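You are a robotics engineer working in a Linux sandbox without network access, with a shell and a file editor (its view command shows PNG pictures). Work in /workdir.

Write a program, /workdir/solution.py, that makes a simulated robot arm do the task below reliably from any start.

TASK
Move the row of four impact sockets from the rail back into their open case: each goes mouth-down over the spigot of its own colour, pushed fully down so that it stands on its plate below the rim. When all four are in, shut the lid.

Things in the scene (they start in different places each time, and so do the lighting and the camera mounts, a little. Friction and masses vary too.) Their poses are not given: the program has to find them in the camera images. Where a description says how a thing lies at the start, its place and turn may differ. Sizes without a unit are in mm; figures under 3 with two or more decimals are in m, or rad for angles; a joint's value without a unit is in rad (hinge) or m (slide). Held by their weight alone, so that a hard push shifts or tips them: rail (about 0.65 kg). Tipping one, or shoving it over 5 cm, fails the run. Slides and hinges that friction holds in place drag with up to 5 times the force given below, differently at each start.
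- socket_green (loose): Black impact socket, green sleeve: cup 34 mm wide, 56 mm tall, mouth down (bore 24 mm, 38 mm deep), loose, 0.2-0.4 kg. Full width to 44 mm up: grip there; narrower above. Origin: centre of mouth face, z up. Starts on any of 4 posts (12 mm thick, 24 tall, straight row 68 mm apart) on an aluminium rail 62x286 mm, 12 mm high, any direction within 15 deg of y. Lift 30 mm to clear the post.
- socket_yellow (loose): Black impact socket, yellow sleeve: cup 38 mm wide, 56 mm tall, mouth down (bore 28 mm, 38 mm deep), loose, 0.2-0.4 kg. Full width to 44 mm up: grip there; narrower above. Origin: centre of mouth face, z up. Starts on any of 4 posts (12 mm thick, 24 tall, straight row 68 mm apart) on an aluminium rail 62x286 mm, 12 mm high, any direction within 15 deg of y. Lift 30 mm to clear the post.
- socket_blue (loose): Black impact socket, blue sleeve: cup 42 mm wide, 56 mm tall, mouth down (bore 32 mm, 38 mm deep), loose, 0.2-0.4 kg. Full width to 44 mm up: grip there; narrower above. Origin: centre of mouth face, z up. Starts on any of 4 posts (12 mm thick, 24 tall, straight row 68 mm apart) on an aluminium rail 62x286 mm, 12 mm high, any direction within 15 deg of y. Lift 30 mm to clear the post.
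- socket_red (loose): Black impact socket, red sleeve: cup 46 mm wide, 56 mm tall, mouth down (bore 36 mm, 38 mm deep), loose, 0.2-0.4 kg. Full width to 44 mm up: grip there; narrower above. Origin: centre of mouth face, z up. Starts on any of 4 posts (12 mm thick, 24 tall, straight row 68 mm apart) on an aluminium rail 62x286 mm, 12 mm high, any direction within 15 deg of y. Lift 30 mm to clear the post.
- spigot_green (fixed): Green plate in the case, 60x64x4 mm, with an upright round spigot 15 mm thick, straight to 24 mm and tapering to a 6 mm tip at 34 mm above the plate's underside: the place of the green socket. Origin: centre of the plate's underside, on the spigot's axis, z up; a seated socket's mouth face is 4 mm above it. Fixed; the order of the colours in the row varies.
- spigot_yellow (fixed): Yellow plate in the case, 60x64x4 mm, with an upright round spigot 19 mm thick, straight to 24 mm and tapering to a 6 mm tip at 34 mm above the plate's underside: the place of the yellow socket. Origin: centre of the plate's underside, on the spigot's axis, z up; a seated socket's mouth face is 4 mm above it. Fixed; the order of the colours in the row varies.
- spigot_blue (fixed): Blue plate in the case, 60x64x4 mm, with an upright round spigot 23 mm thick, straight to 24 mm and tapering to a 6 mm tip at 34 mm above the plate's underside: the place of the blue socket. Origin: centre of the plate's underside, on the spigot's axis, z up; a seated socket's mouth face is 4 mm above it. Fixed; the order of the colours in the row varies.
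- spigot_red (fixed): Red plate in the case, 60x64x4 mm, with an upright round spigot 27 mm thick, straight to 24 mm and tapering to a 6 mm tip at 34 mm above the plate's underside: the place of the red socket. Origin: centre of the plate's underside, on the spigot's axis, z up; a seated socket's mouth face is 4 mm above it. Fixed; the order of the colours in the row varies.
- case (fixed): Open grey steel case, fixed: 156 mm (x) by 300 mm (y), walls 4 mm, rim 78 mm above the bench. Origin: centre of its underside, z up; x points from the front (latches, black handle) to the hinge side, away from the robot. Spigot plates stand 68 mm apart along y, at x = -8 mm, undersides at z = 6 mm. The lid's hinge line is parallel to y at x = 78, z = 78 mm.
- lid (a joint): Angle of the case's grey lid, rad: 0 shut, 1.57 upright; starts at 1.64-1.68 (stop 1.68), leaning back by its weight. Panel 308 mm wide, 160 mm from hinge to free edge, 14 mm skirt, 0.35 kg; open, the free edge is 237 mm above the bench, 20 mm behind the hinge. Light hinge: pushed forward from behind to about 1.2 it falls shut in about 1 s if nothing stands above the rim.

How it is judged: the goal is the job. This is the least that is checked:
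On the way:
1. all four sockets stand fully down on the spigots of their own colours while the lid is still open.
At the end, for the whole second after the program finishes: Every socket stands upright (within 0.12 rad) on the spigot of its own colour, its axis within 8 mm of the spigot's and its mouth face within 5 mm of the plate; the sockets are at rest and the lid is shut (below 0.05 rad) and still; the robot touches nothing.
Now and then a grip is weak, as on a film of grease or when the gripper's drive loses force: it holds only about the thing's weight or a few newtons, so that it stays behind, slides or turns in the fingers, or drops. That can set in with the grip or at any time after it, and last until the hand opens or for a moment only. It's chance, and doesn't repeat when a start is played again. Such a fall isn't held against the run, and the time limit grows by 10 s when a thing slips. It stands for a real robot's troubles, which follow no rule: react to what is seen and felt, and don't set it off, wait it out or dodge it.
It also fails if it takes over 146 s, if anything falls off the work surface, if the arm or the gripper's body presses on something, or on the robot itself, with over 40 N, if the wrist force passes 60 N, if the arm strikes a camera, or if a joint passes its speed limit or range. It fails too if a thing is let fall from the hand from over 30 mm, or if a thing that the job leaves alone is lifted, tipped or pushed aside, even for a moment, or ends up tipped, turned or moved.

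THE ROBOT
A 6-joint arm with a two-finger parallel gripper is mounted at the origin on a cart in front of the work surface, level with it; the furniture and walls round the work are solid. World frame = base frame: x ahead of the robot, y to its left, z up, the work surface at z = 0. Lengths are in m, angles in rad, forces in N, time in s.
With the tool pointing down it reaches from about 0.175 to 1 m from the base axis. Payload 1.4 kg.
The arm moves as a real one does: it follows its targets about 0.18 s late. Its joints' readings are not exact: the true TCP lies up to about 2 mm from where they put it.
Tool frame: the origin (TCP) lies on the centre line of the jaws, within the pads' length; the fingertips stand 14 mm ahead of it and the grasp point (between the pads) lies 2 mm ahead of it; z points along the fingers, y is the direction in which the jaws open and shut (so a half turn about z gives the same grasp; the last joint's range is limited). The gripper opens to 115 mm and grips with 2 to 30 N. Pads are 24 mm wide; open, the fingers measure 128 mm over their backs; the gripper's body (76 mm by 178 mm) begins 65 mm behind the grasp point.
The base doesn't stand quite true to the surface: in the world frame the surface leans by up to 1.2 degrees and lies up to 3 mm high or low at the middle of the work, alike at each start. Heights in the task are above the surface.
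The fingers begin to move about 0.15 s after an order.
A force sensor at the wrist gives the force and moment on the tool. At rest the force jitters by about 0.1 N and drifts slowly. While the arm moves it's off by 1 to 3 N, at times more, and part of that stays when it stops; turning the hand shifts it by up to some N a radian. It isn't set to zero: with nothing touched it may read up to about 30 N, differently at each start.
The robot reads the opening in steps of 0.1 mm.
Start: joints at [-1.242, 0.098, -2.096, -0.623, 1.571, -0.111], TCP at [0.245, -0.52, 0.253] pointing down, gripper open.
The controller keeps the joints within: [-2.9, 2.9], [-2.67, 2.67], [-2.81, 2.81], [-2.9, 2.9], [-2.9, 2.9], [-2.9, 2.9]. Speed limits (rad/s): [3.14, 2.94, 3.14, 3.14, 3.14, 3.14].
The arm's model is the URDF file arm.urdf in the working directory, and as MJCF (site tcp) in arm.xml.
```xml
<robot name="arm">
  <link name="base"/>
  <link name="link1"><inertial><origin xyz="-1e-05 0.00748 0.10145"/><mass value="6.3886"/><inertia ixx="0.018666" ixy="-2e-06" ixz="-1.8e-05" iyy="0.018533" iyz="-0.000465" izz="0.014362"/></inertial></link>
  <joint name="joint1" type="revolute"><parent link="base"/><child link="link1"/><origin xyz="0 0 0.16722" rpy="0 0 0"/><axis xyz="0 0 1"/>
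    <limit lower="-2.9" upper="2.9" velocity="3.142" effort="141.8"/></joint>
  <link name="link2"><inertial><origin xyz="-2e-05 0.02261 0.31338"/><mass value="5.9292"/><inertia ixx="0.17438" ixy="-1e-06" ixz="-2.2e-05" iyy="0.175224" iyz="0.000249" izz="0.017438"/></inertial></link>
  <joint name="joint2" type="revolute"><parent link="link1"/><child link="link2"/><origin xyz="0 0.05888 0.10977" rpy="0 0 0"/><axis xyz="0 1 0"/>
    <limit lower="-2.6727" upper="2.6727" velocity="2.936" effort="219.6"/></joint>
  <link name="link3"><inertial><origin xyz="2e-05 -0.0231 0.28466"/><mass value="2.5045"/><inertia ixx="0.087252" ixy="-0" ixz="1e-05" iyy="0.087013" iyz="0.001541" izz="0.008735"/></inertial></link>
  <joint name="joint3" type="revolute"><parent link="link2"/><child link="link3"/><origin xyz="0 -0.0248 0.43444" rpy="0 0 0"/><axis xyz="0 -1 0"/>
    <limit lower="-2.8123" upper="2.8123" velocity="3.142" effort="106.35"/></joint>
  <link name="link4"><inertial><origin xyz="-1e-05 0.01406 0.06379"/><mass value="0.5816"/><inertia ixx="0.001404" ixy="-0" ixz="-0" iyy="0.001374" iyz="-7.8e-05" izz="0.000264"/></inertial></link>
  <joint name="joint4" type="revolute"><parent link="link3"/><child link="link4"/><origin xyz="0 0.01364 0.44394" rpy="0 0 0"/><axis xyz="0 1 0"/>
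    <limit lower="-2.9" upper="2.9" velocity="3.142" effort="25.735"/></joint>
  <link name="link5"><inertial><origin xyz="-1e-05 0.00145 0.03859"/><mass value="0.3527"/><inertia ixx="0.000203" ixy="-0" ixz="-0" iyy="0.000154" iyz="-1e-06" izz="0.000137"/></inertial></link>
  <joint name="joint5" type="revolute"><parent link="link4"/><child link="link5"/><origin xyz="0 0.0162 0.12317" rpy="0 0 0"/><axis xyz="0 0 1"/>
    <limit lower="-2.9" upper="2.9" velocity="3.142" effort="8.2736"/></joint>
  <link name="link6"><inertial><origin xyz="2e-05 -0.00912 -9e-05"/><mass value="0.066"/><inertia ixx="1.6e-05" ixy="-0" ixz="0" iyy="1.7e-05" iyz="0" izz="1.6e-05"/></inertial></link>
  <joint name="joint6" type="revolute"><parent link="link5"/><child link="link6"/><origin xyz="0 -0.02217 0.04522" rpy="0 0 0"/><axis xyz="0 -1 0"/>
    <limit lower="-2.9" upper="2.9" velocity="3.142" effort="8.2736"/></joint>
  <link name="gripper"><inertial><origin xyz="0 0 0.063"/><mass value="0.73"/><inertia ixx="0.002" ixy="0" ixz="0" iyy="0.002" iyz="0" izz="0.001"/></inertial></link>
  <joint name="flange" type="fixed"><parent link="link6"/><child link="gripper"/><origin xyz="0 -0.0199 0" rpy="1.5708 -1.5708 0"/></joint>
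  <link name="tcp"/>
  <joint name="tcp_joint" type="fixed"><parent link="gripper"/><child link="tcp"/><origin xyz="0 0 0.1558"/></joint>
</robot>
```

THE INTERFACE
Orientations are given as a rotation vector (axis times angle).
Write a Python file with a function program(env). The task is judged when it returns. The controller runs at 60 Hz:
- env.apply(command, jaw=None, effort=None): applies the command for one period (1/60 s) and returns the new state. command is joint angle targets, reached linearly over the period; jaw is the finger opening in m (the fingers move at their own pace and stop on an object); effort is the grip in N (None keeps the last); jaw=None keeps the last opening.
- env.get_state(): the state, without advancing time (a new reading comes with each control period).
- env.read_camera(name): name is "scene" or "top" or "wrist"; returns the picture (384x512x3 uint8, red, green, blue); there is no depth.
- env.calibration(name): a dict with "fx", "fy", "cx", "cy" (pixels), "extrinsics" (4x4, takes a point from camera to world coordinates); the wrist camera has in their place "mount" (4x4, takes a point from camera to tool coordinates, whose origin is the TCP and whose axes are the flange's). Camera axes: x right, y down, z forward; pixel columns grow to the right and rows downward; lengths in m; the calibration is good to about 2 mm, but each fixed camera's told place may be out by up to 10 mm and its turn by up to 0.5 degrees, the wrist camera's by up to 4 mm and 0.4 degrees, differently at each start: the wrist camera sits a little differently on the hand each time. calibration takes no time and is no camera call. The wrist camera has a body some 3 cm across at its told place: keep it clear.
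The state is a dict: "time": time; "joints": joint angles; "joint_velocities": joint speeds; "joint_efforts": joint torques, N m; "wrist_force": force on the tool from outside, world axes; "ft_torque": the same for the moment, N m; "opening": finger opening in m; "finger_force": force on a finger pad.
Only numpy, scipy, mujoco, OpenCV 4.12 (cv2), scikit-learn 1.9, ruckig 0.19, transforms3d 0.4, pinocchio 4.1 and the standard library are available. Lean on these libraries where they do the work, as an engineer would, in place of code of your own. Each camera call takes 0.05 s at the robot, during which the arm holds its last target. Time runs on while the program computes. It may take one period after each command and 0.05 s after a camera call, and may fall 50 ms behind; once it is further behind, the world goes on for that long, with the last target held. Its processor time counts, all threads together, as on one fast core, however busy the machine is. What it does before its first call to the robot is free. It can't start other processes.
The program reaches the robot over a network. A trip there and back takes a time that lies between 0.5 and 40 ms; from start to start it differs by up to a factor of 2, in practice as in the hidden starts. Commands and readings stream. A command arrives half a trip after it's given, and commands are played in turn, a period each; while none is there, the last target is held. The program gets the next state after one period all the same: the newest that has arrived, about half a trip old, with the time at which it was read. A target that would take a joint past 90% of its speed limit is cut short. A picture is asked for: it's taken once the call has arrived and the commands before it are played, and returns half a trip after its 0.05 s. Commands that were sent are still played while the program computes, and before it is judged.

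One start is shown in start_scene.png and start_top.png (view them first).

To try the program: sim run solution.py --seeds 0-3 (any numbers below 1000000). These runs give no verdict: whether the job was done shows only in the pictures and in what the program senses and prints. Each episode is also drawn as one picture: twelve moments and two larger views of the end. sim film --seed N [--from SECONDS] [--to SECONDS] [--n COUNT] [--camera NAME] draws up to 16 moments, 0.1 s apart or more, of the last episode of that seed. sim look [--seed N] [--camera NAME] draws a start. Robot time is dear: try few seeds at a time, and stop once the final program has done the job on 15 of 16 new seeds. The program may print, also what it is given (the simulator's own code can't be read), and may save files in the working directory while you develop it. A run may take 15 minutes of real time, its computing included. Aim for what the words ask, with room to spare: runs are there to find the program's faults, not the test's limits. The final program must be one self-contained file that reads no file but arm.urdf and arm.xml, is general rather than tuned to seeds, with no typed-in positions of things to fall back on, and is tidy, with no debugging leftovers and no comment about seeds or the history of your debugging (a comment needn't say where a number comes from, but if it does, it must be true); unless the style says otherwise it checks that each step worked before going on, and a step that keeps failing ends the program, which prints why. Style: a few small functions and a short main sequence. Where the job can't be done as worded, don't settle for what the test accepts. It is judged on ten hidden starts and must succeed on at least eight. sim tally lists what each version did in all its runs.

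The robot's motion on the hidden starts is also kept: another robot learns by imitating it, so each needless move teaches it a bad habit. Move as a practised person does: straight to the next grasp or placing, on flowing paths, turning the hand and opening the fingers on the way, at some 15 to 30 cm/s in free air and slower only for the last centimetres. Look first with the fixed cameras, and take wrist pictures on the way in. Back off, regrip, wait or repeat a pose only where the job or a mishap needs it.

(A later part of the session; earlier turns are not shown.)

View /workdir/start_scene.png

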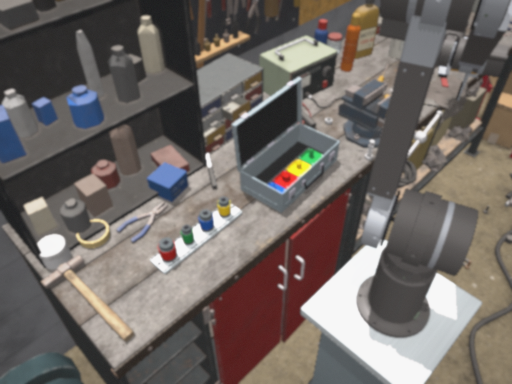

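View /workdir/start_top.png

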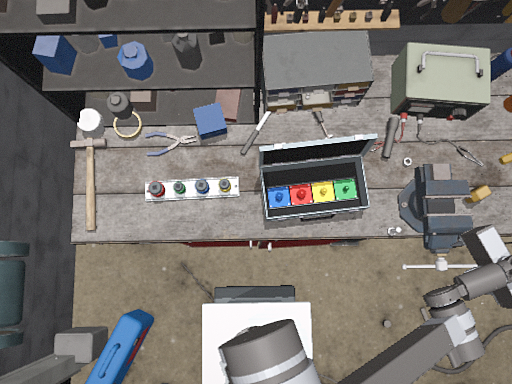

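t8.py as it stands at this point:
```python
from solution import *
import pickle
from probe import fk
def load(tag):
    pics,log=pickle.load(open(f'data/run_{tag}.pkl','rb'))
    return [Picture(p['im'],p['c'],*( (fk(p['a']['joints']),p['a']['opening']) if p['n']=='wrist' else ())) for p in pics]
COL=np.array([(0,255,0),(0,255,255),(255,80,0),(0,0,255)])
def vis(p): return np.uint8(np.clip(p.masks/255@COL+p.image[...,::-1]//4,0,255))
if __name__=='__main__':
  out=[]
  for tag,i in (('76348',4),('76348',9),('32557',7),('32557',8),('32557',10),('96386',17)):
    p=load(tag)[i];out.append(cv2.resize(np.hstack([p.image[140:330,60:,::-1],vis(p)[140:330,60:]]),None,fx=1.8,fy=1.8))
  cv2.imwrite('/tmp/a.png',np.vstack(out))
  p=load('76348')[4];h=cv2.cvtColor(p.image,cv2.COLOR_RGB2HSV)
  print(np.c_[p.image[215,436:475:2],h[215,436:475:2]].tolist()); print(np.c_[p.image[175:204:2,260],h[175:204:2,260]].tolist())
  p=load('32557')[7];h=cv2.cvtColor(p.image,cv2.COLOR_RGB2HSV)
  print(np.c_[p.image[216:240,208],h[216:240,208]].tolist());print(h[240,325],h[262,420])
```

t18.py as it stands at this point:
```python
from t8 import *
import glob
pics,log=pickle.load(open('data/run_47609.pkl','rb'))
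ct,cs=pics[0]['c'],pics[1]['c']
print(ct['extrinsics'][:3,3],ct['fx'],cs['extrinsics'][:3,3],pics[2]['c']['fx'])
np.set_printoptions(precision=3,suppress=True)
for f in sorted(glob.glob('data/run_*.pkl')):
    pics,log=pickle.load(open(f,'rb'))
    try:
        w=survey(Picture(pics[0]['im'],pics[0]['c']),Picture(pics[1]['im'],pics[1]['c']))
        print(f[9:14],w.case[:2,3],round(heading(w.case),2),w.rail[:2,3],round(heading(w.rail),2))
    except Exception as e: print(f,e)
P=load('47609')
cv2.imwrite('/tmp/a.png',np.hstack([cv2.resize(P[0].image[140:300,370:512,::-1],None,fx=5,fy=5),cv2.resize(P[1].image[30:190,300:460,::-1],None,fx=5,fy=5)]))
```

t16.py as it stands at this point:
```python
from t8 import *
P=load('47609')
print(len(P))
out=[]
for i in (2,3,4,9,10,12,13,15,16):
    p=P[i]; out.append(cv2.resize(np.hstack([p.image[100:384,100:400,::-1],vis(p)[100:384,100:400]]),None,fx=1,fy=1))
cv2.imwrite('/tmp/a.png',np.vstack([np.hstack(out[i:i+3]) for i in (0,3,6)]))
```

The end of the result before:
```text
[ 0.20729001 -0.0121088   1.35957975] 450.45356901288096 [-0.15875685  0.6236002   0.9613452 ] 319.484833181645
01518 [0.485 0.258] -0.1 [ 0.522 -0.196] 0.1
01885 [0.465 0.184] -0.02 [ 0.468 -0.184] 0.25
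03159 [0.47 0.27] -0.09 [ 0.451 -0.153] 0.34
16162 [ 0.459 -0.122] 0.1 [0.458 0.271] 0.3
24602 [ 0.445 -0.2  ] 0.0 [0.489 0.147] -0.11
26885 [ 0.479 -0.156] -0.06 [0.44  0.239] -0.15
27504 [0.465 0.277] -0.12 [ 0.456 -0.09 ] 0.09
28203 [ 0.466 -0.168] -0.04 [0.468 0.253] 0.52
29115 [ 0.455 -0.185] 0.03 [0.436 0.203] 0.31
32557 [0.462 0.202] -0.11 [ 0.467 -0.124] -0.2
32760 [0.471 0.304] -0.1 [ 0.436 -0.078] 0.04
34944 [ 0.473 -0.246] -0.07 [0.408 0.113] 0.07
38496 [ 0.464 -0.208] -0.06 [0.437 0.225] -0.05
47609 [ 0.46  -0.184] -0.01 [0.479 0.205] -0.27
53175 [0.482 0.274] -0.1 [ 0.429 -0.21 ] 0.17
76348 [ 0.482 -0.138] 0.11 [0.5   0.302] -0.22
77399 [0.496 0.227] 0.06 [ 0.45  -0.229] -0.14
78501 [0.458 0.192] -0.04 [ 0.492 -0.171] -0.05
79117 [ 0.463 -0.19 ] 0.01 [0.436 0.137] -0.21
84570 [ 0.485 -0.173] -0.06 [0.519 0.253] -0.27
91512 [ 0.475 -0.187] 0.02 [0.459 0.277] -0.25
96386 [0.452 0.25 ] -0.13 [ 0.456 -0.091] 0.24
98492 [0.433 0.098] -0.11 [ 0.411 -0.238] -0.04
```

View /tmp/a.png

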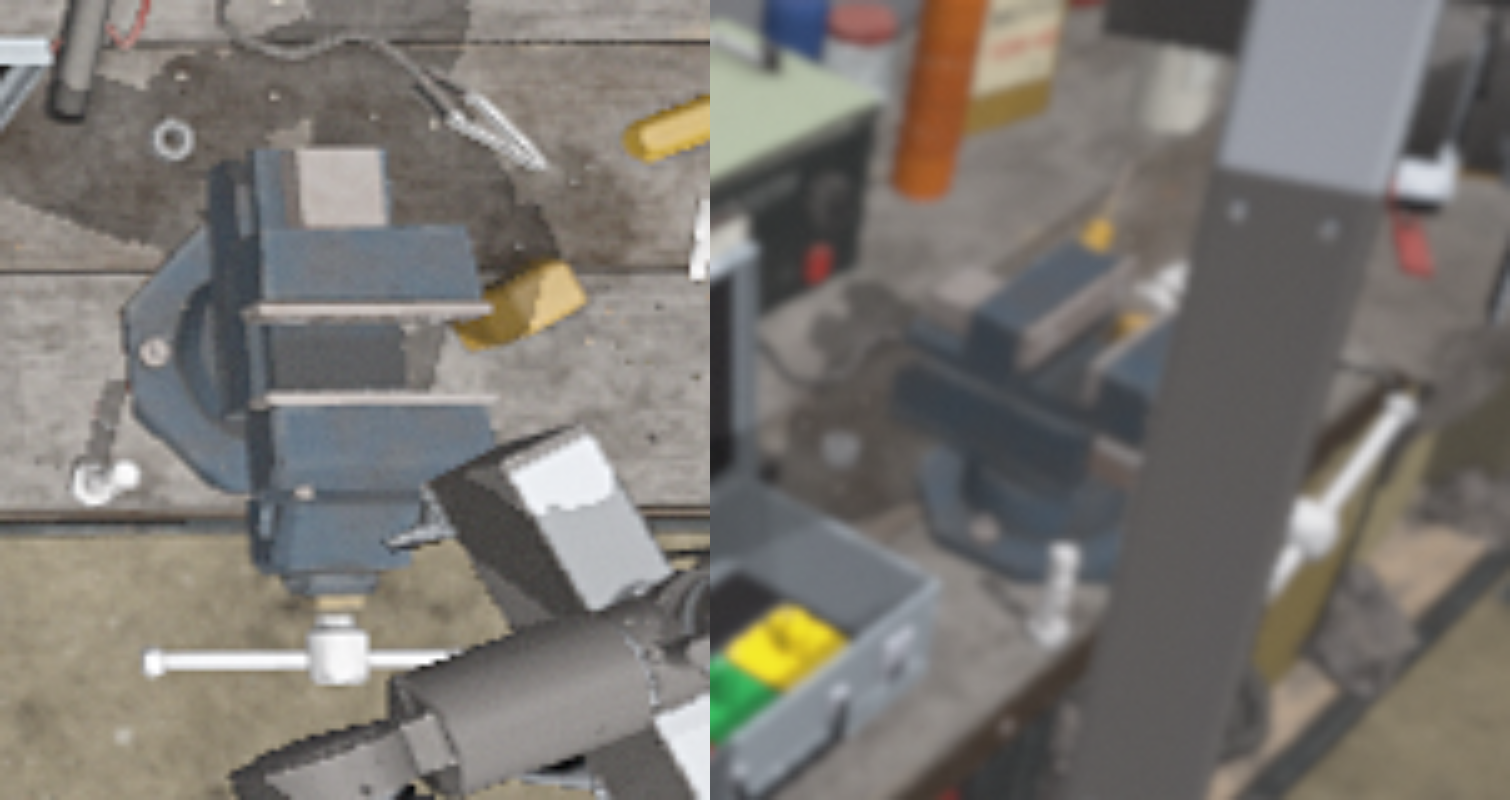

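```bash
cd /workdir && cat > t19.py <<'EOF'
from t8 import *
np.set_printoptions(precision=3,suppress=True)
P=load('47609')
def tri(a,b):
    a=np.array(a)/5+(370,140)-.4; b=(np.array(b)-(710,0))/5+(300,30)-.4
    A=0;B=0
    for p,px in ((P[0],a),(P[1],b)):
        d=p.on_plane(px,0)-p.eye; d/=np.linalg.norm(d); M=np.eye(3)-np.outer(d,d); A=A+M;B=B+M@p.eye
    return np.linalg.solve(A,B)
print('jaw back corner',tri((268,230),(972,312)))
print('jaw edge',tri((256,312),(1020,335)))
print('front jaw',tri((266,398),(1092,365)))
print('anvil',tri((298,150),(935,293)))
print('bolt',tri((155,352),(985,527)))
print('side',tri((212,165),(897,370)))
ys=[]
pics,log=pickle.load(open('data/run_47609.pkl','rb'))
for s in range(40):
    im=cv2.imread(f'data/looks/top_{s}.png')[...,::-1].copy(); p=Picture(im,pics[0]['c'])
    try: w=survey(p,p); ys.append((s,round(w.case[1,3],2),round(w.rail[1,3],2)))
    except Exception as e: print(s,e)
print(sorted([float(y[1]) for y in ys]));print(sorted([float(y[2]) for y in ys]))
EOF
python t19.py
```

```text
jaw back corner [ 0.473 -0.47   0.162]
jaw edge [ 0.427 -0.455  0.173]
front jaw [ 0.379 -0.458  0.171]
anvil [ 0.521 -0.499  0.142]
bolt [ 0.428 -0.449  0.027]
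side [ 0.524 -0.468  0.097]
[-0.28, -0.27, -0.25, -0.25, -0.25, -0.23, -0.21, -0.21, -0.2, -0.2, -0.2, -0.19, -0.19, -0.18, -0.18, -0.18, -0.17, -0.16, -0.16, -0.16, -0.15, 0.07, 0.11, 0.12, 0.15, 0.16, 0.16, 0.16, 0.17, 0.18, 0.19, 0.21, 0.21, 0.22, 0.24, 0.24, 0.26, 0.26, 0.27, 0.27]
[-0.27, -0.25, -0.24, -0.24, -0.24, -0.23, -0.23, -0.22, -0.22, -0.21, -0.21, -0.21, -0.2, -0.16, -0.15, -0.13, -0.13, -0.12, -0.1, 0.07, 0.09, 0.09, 0.13, 0.14, 0.16, 0.16, 0.17, 0.17, 0.17, 0.18, 0.18, 0.18, 0.22, 0.22, 0.22, 0.23, 0.24, 0.24, 0.25, 0.28]
```

```bash
cd /workdir && cat > t20.py <<'EOF'
from t8 import *
import glob
def bulky(top,world):
    red,_,blue=cv2.split(np.log(cv2.blur(top.image,(3,3))+np.float32(10)))
    size=top.image.shape
    own=cover(size,[(top.outline(world.rail,RAIL*(1,1,5)),0),(top.outline(world.case,np.vstack(WALLS+OPEN_LID)),0)],4)
    bench=cover(size,[(top.outline(world.rail,RAIL),0)],20)&~own
    tint=blue-red
    m=np.uint8(255)*(tint>np.median(tint[bench>0])+0.13)&~own
    m=cv2.morphologyEx(m,cv2.MORPH_CLOSE,np.ones((5,5),np.uint8))
    return cv2.morphologyEx(m,cv2.MORPH_OPEN,np.ones((9,9),np.uint8))
ims=[]
T=[]
for f in sorted(glob.glob('data/run_*.pkl')):
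    pics,log=pickle.load(open(f,'rb')); T.append((f[9:14],Picture(pics[0]['im'],pics[0]['c']),Picture(pics[1]['im'],pics[1]['c'])))
for s in (6,9,18,19,26,27,28,29,30,31,32,34,35,36,37,38,39):
    p=Picture(cv2.imread(f'data/looks/top_{s}.png')[...,::-1].copy(),pics[0]['c']);T.append((str(s),p,p))
for n,p,q in T[:40]:
    w=survey(p,q); m=bulky(p,w); im=p.image[...,::-1].copy(); im[m>0,2]=255
    im=im[120:290,60:512].copy(); cv2.putText(im,n,(4,16),0,.6,(0,255,255),2); ims.append(im)
cv2.imwrite('/tmp/a.png',np.vstack([np.hstack(ims[i:i+4]) for i in range(0,40,4)]))
EOF
python t20.py
```

View /tmp/a.png

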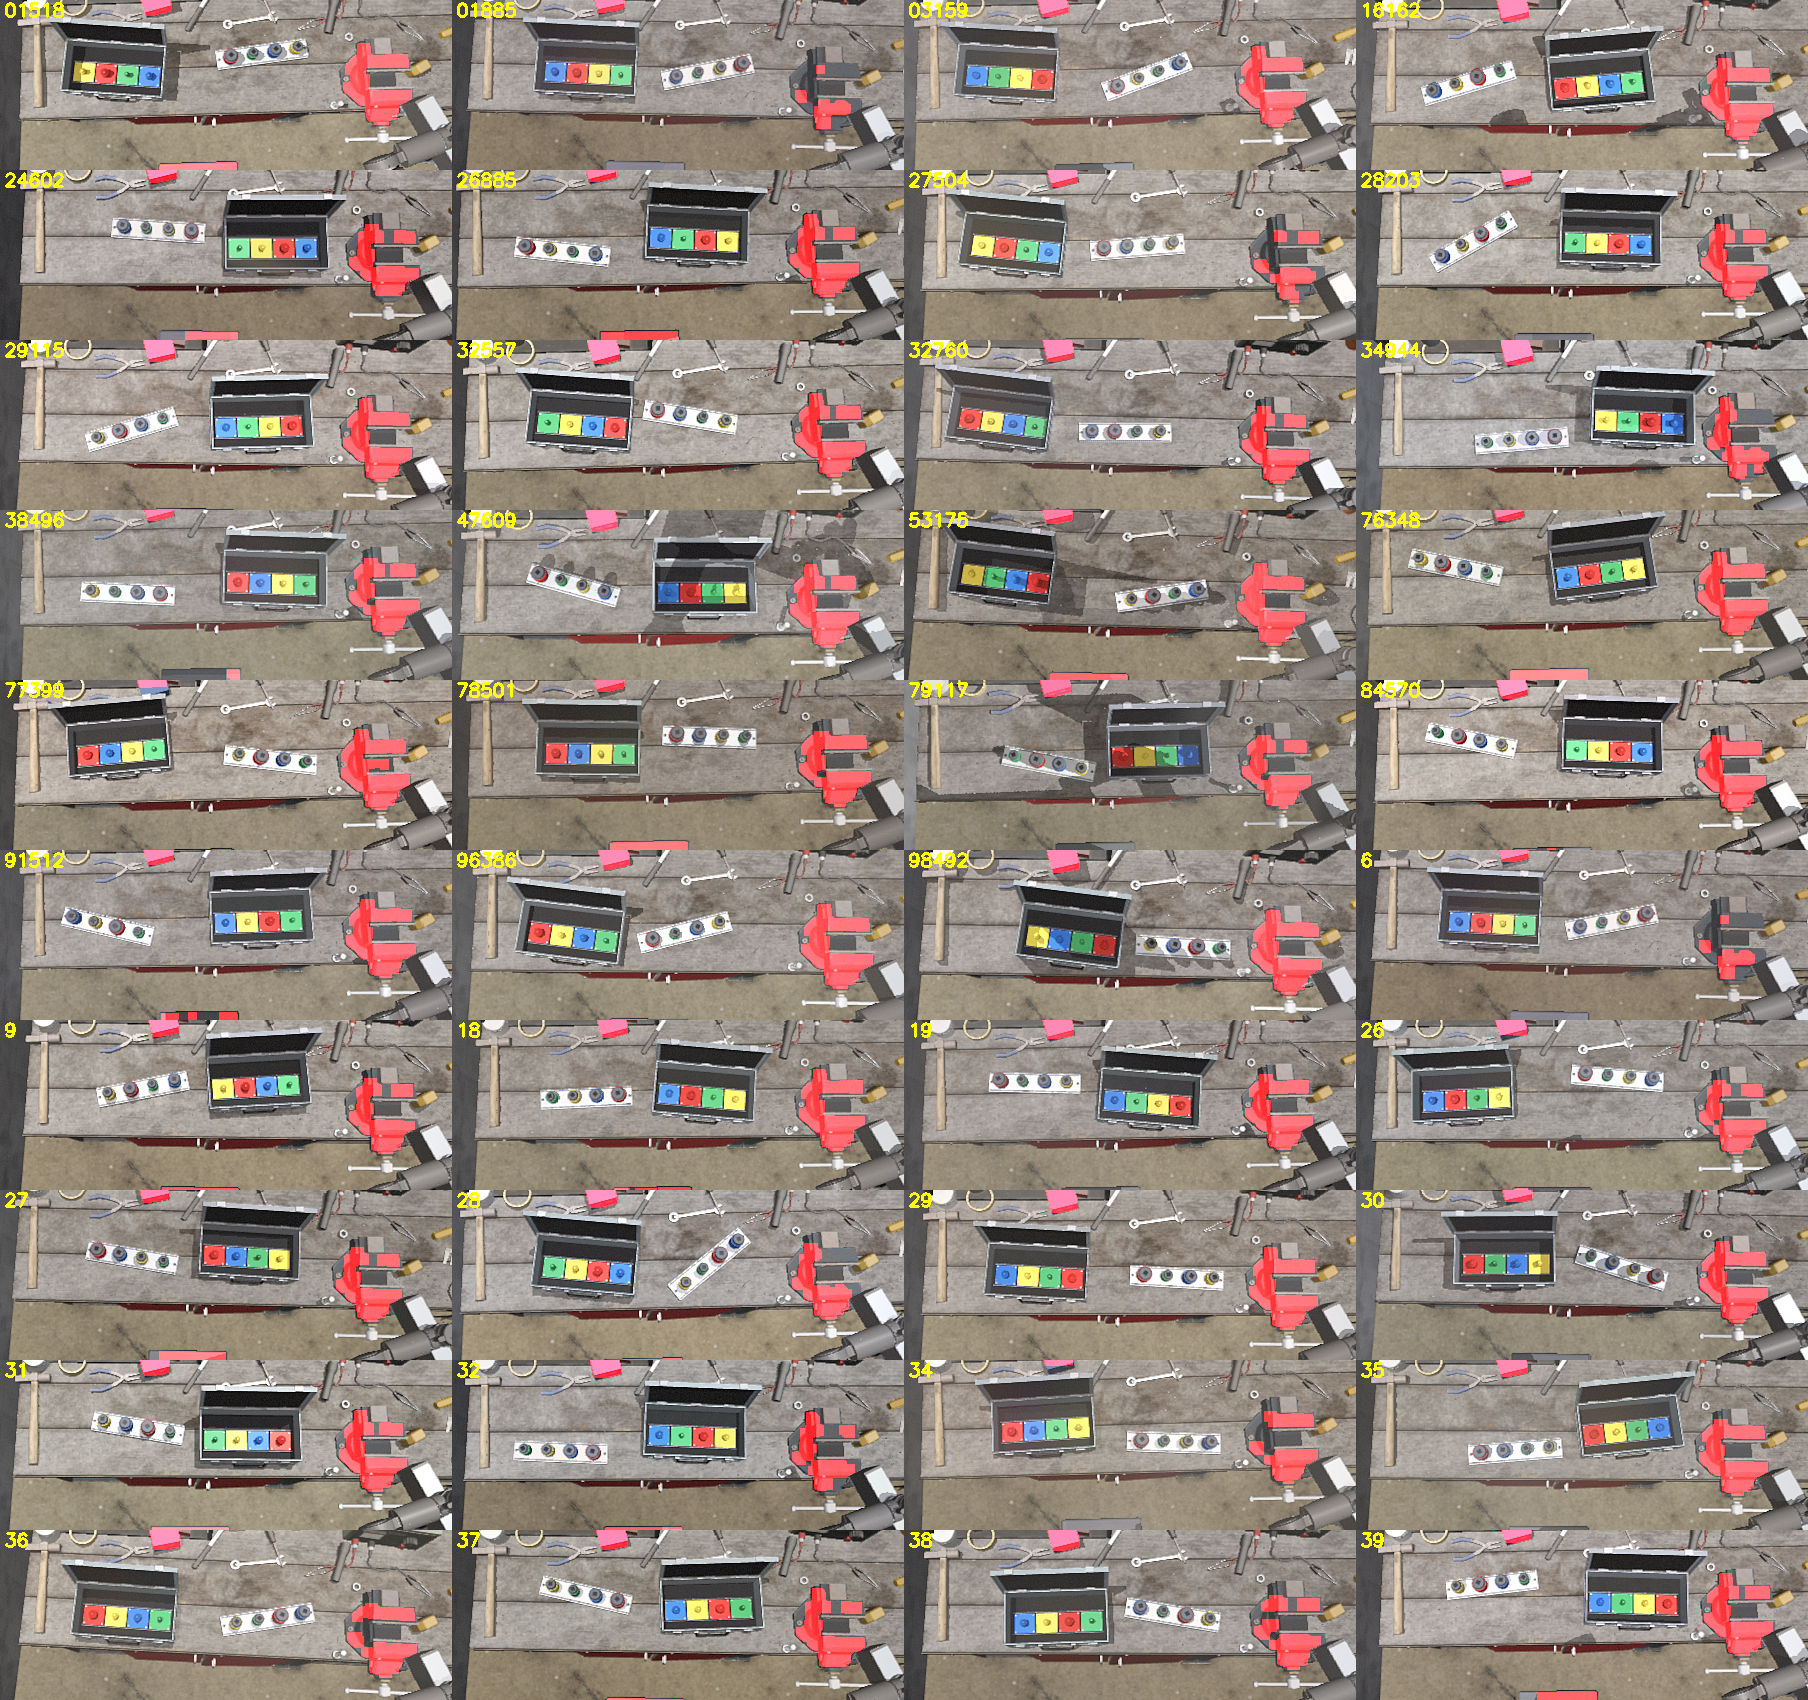

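```bash
cd /workdir && sed -i 's/RAIL),0)\],20)/RAIL),0)],45)/; s/+0.13)/+0.11)/' t20.py && python t20.py && cat > t21.py <<'EOF'
from t8 import *
import glob
np.set_printoptions(precision=4,suppress=True)
for f in sorted(glob.glob('data/run_*.pkl')):
    tag=f[9:14]; P=load(tag); pics,log=pickle.load(open(f,'rb'))
    w=survey(P[0],P[1]); W=[p for p in P if p.tool is not None]
    if not W: continue
    err=sideways_error(W[0])
    for p,raw in zip(P,pics):
        if p.tool is None or raw['a']['finger_force']<5: continue
        if w.in_case(p.tool[:3,3]) or p.tool[2,3]<0.08: continue
        c=min(RADIUS,key=lambda c:abs(2*RADIUS[c]-p.opening))
        p.eye-=err*p.tool[:3,1]
        grip=hand_frame((0,0,0,0,LEAN)).T@frame((0,0,-GRIP_Z))
        s=f'{tag} {c:6s}'
        for tilt in (0,0.15,-0.15):
            g=p.tool@grip@frame((0,0,GRIP_Z),(0,tilt,0))@frame((0,0,-GRIP_Z))
            a,ma=fit_socket(p,w,c,g,(0.008,0.004,0.008,0,0,0),held=True)
            if tilt==0:
                b,mb=fit_socket(p,w,c,g,(0.008,0.004,0.008,0,0.15,0),held=True)
                s+=f' fixed {ma:.2f} {local(g,a[:3,3])} free {mb:.2f} {local(g,b[:3,3])} tilt {local(g,b[:3,2]+g[:3,3])[0]:.3f} | wrong:'
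            else: s+=f' {ma:.2f}'
        print(s)
EOF
python t21.py
```

View /tmp/a.png

```text
01518 red    fixed 0.08 [-0.0009 -0.0006  0.0022] free 0.08 [-0.0012 -0.0006  0.002 ] tilt 0.007 | wrong: 0.36 0.36
01518 green  fixed 0.12 [-0.0019 -0.     -0.0034] free 0.12 [-0.0017 -0.0002 -0.0024] tilt 0.000 | wrong: 0.42 0.29
01518 blue   fixed 0.08 [-0.0003 -0.0006 -0.0003] free 0.08 [-0.0005 -0.0006 -0.0002] tilt 0.006 | wrong: 0.36 0.31
01518 yellow fixed 0.10 [-0.0008 -0.0003 -0.0004] free 0.10 [-0.0007 -0.0003 -0.0005] tilt -0.003 | wrong: 0.38 0.31
03159 red    fixed 0.09 [ 0.0002 -0.0002 -0.0024] free 0.09 [ 0.0005 -0.0002 -0.0023] tilt -0.008 | wrong: 0.37 0.33
03159 red    fixed 0.23 [ 0.0011 -0.0003  0.0021] free 0.21 [ 0.001  -0.0003  0.0005] tilt -0.004 | wrong: 0.47 0.32
03159 yellow fixed 0.10 [-0.0009 -0.0002 -0.0027] free 0.08 [-0.0002 -0.0001 -0.0033] tilt -0.023 | wrong: 0.37 0.22
03159 yellow fixed 0.10 [-0.0004 -0.0003 -0.0005] free 0.07 [ 0.0006 -0.0002 -0.0012] tilt -0.031 | wrong: 0.37 0.21
03159 green  fixed 0.14 [-0.0015  0.0004 -0.0052] free 0.14 [-0.0012  0.0004 -0.0051] tilt -0.006 | wrong: 0.42 0.30
03159 blue   fixed 0.08 [-0.0007 -0.0002 -0.002 ] free 0.08 [-0.0005 -0.0002 -0.0018] tilt -0.006 | wrong: 0.36 0.30
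16162 green  fixed 0.08 [ 0.     -0.0001  0.0017] free 0.07 [ 0.0004 -0.0001  0.0016] tilt -0.012 | wrong: 0.35 0.26
16162 red    fixed 0.07 [ 0.0002 -0.0004  0.0029] free 0.07 [ 0.0005 -0.0003  0.0027] tilt -0.009 | wrong: 0.36 0.31
16162 yellow fixed 0.08 [ 0.0003 -0.0003  0.0036] free 0.07 [ 0.0006 -0.0003  0.0036] tilt -0.009 | wrong: 0.34 0.30
16162 blue   fixed 0.09 [ 0.0001 -0.0001  0.003 ] free 0.08 [ 0.0004 -0.0001  0.0029] tilt -0.009 | wrong: 0.37 0.32
24602 red    fixed 0.13 [-0.0006  0.0007 -0.0167] free 0.13 [-0.0009  0.0006 -0.0163] tilt 0.010 | wrong: 0.49 0.36
24602 red    fixed 0.46 [-0.      0.0005  0.0123] free 0.05 [ 0.0097  0.0009 -0.0003] tilt -0.322 | wrong: 0.64 0.24
24602 red    fixed 0.11 [-0.0001  0.0004  0.0014] free 0.11 [0.0001 0.0004 0.0012] tilt -0.007 | wrong: 0.41 0.33
24602 yellow fixed 0.17 [-0.0007  0.0011  0.0003] free 0.17 [-0.0003  0.001   0.0003] tilt -0.009 | wrong: 0.44 0.32
24602 green  fixed 0.14 [0.0001 0.0008 0.0025] free 0.14 [0.0002 0.0008 0.002 ] tilt -0.004 | wrong: 0.40 0.31
24602 blue   fixed 0.10 [0.0006 0.0005 0.0054] free 0.10 [0.0006 0.0004 0.0055] tilt 0.001 | wrong: 0.42 0.32
26885 blue   fixed 0.08 [ 0.001  -0.0001  0.001 ] free 0.08 [ 0.0014 -0.0001  0.0009] tilt -0.012 | wrong: 0.37 0.28
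27504 red    fixed 0.10 [-0.0004  0.0002  0.0018] free 0.09 [-0.0007  0.0002  0.0016] tilt 0.008 | wrong: 0.36 0.35
27504 blue   fixed 0.11 [0.0008 0.0004 0.0021] free 0.11 [0.0008 0.0004 0.0022] tilt 0.002 | wrong: 0.39 0.33
27504 green  fixed 0.14 [0.001  0.0008 0.0005] free 0.14 [0.0008 0.0008 0.0002] tilt 0.003 | wrong: 0.41 0.32
27504 yellow fixed 0.15 [0.0003 0.0009 0.0001] free 0.15 [ 0.0003  0.0009 -0.0001] tilt 0.001 | wrong: 0.41 0.34
28203 green  fixed 0.10 [-0.0002 -0.      0.0027] free 0.10 [-0.0002 -0.0001  0.0032] tilt 0.005 | wrong: 0.37 0.31
28203 green  fixed 0.09 [ 0.0002 -0.0002  0.0038] free 0.08 [ 0.0007 -0.0002  0.0036] tilt -0.016 | wrong: 0.38 0.28
28203 red    fixed 0.08 [ 0.0012 -0.0002  0.0061] free 0.08 [ 0.0012 -0.0002  0.0061] tilt -0.001 | wrong: 0.36 0.35
28203 yellow fixed 0.10 [ 0.0008 -0.0001  0.0048] free 0.10 [ 0.001  -0.0001  0.0047] tilt -0.005 | wrong: 0.40 0.31
28203 blue   fixed 0.08 [ 0.0011 -0.0003  0.0059] free 0.07 [ 0.0008 -0.0003  0.0058] tilt 0.005 | wrong: 0.36 0.32
28203 blue   fixed 0.08 [ 0.0005 -0.0002  0.0028] free 0.08 [ 0.0006 -0.0002  0.0027] tilt -0.005 | wrong: 0.39 0.32
29115 green  fixed 0.11 [ 0.0005 -0.0002  0.0009] free 0.10 [ 0.0012 -0.0002  0.0009] tilt -0.019 | wrong: 0.40 0.28
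29115 blue   fixed 0.07 [-0.     -0.0005  0.0028] free 0.07 [ 0.0003 -0.0005  0.0028] tilt -0.009 | wrong: 0.37 0.31
29115 red    fixed 0.08 [ 0.0003 -0.0006  0.0041] free 0.07 [ 0.0005 -0.0006  0.004 ] tilt -0.006 | wrong: 0.38 0.34
29115 yellow fixed 0.09 [ 0.0004 -0.0004  0.0044] free 0.09 [ 0.0008 -0.0003  0.0039] tilt -0.012 | wrong: 0.41 0.29
32557 red    fixed 0.11 [ 0.0004  0.0003 -0.0068] free 0.07 [ 0.0012  0.0003 -0.0074] tilt -0.025 | wrong: 0.40 0.25
32557 red    fixed 0.25 [0.0042 0.0002 0.0165] free 0.25 [0.0044 0.     0.0156] tilt -0.015 | wrong: 0.32 0.26
32557 blue   fixed 0.12 [ 0.0004  0.0003 -0.0015] free 0.12 [ 0.0003  0.0003 -0.0014] tilt 0.006 | wrong: 0.39 0.36
32557 green  fixed 0.13 [-0.0009  0.0007 -0.0035] free 0.13 [-0.001   0.0006 -0.003 ] tilt 0.005 | wrong: 0.40 0.32
32557 yellow fixed 0.09 [-0.0007  0.0003 -0.0024] free 0.09 [-0.0009  0.0002 -0.0022] tilt 0.006 | wrong: 0.35 0.30
32760 blue   fixed 0.10 [0.0008 0.0002 0.0007] free 0.09 [0.0009 0.0002 0.0008] tilt -0.000 | wrong: 0.39 0.34
32760 red    fixed 0.08 [ 0.0009 -0.0001  0.0029] free 0.08 [ 0.0007 -0.0001  0.0028] tilt 0.002 | wrong: 0.36 0.36
32760 green  fixed 0.10 [0.0008 0.0002 0.0008] free 0.10 [0.0007 0.0002 0.0007] tilt 0.002 | wrong: 0.38 0.30
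32760 yellow fixed 0.08 [ 0.0001 -0.      0.0011] free 0.08 [ 0.0002 -0.0001  0.0013] tilt -0.003 | wrong: 0.35 0.30
34944 red    fixed 0.09 [-0.0006  0.0006  0.0028] free 0.09 [-0.0007  0.0006  0.0029] tilt 0.002 | wrong: 0.38 0.36
34944 blue   fixed 0.09 [0.0004 0.0007 0.0035] free 0.09 [0.0003 0.0007 0.0037] tilt 0.006 | wrong: 0.35 0.34
34944 yellow fixed 0.08 [0.0004 0.0006 0.0053] free 0.08 [0.0006 0.0006 0.0052] tilt -0.005 | wrong: 0.36 0.31
34944 green  fixed 0.15 [0.0004 0.0012 0.0021] free 0.13 [0.0013 0.0014 0.0012] tilt -0.028 | wrong: 0.47 0.28
38496 red    fixed 0.08 [-0.0001 -0.      0.0028] free 0.06 [0.0004 0.     0.0026] tilt -0.016 | wrong: 0.39 0.31
38496 red    fixed 0.09 [ 0.0001 -0.0002  0.0027] free 0.05 [ 0.0009 -0.0001  0.0026] tilt -0.024 | wrong: 0.42 0.28
38496 blue   fixed 0.07 [ 0.0007 -0.0001  0.0035] free 0.06 [ 0.0012 -0.      0.0032] tilt -0.015 | wrong: 0.41 0.31
38496 green  fixed 0.14 [0.0006 0.0004 0.0021] free 0.12 [0.0011 0.0004 0.0019] tilt -0.017 | wrong: 0.44 0.29
38496 yellow fixed 0.07 [ 0.0006 -0.0002  0.0056] free 0.05 [ 0.0012 -0.0001  0.0056] tilt -0.019 | wrong: 0.37 0.29
38496 yellow fixed 0.13 [-0.0011  0.0002  0.0035] free 0.08 [0.0001 0.0003 0.0024] tilt -0.039 | wrong: 0.42 0.22
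47609 blue   fixed 0.24 [-0.0002  0.0002  0.0031] free 0.20 [-0.0035  0.0001  0.0041] tilt 0.094 | wrong: 0.28 0.49
47609 blue   fixed 0.08 [0.0003 0.0001 0.0057] free 0.08 [0.0005 0.0002 0.0057] tilt -0.008 | wrong: 0.41 0.30
47609 yellow fixed 0.42 [-0.0017  0.0007 -0.0037] free 0.30 [-0.0048  0.0004  0.0042] tilt 0.131 | wrong: 0.31 0.54
47609 green  fixed 0.13 [0.0013 0.0006 0.0091] free 0.12 [0.001  0.0004 0.0102] tilt 0.011 | wrong: 0.42 0.31
47609 red    fixed 0.18 [-0.0005  0.0003  0.0019] free 0.15 [-0.0027  0.0002  0.0027] tilt 0.065 | wrong: 0.29 0.47
53175 yellow fixed 0.10 [ 0.0001 -0.0001  0.0012] free 0.10 [ 0.0002 -0.      0.0005] tilt -0.006 | wrong: 0.37 0.25
53175 red    fixed 0.08 [ 0.001  -0.0004  0.002 ] free 0.08 [ 0.0008 -0.0004  0.0022] tilt 0.007 | wrong: 0.34 0.37
53175 green  fixed 0.09 [ 0.0004 -0.0002  0.0007] free 0.08 [ 0.0002 -0.0002  0.0004] tilt 0.006 | wrong: 0.34 0.31
53175 blue   fixed 0.08 [ 0.0006 -0.0003  0.0012] free 0.08 [ 0.0005 -0.0003  0.0014] tilt 0.006 | wrong: 0.36 0.35
76348 green  fixed 0.12 [-0.0002  0.0001  0.002 ] free 0.11 [0.0001 0.0002 0.0013] tilt -0.011 | wrong: 0.40 0.28
76348 blue   fixed 0.08 [ 0.0008 -0.0003  0.0042] free 0.08 [ 0.001  -0.0003  0.0041] tilt -0.005 | wrong: 0.39 0.31
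76348 red    fixed 0.07 [ 0.0002 -0.0005  0.0037] free 0.07 [ 0.0002 -0.0005  0.0037] tilt -0.001 | wrong: 0.36 0.30
76348 yellow fixed 0.10 [-0.0002 -0.0002  0.0047] free 0.09 [ 0.0003 -0.0001  0.0044] tilt -0.016 | wrong: 0.37 0.28
78501 red    fixed 0.08 [-0.0005  0.0002  0.0035] free 0.08 [-0.0006  0.0002  0.0036] tilt 0.004 | wrong: 0.36 0.33
78501 blue   fixed 0.08 [-0.0002  0.0003  0.0012] free 0.08 [-0.0003  0.0003  0.0011] tilt 0.000 | wrong: 0.37 0.33
78501 yellow fixed 0.12 [0.0003 0.0004 0.0003] free 0.12 [0.0006 0.0005 0.    ] tilt -0.008 | wrong: 0.42 0.32
78501 green  fixed 0.15 [ 0.0002  0.0006 -0.0015] free 0.15 [ 0.0001  0.0007 -0.0018] tilt -0.001 | wrong: 0.41 0.32
78501 green  fixed 0.16 [-0.0007  0.0009 -0.0015] free 0.13 [-0.0002  0.0008 -0.0011] tilt -0.015 | wrong: 0.46 0.29
79117 yellow fixed 0.08 [ 0.0003 -0.0002  0.0009] free 0.08 [ 0.0003 -0.0002  0.001 ] tilt 0.001 | wrong: 0.34 0.31
79117 blue   fixed 0.08 [0.0009 0.0001 0.0029] free 0.08 [0.0009 0.     0.003 ] tilt -0.001 | wrong: 0.38 0.33
79117 red    fixed 0.07 [ 0.0008 -0.0003  0.0036] free 0.08 [ 0.0006 -0.0003  0.0037] tilt 0.008 | wrong: 0.35 0.36
79117 green  fixed 0.09 [ 0.001  -0.      0.0036] free 0.09 [0.0011 0.     0.0032] tilt -0.006 | wrong: 0.38 0.29
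91512 blue   fixed 0.09 [ 0.0003 -0.0005  0.0025] free 0.07 [ 0.001  -0.0004  0.0021] tilt -0.023 | wrong: 0.41 0.25
96386 green  fixed 0.08 [ 0.0015 -0.0002 -0.002 ] free 0.08 [ 0.0015 -0.0002 -0.0021] tilt 0.001 | wrong: 0.32 0.30
96386 green  fixed 0.24 [ 0.0038 -0.0001  0.0086] free 0.24 [ 0.0038 -0.0002  0.0086] tilt -0.001 | wrong: 0.35 0.27
96386 blue   fixed 0.08 [ 0.0005 -0.0002 -0.0025] free 0.08 [ 0.0004 -0.0003 -0.0022] tilt 0.004 | wrong: 0.35 0.31
96386 yellow fixed 0.07 [-0.0003 -0.0002 -0.0028] free 0.07 [-0.0002 -0.0002 -0.0032] tilt -0.007 | wrong: 0.35 0.29
98492 yellow fixed 0.09 [ 0.0008 -0.0006 -0.0034] free 0.08 [ 0.0013 -0.0005 -0.0037] tilt -0.016 | wrong: 0.36 0.25
98492 blue   fixed 0.08 [-0.0033 -0.0005 -0.0049] free 0.08 [-0.0038 -0.0005 -0.0048] tilt 0.015 | wrong: 0.34 0.30
98492 red    fixed 0.08 [-0.0003 -0.0006 -0.0047] free 0.08 [-0.0004 -0.0006 -0.0047] tilt 0.004 | wrong: 0.34 0.35
98492 green  fixed 0.11 [-0.002  -0.0002 -0.0079] free 0.11 [-0.0019 -0.0002 -0.008 ] tilt -0.004 | wrong: 0.40 0.29
```

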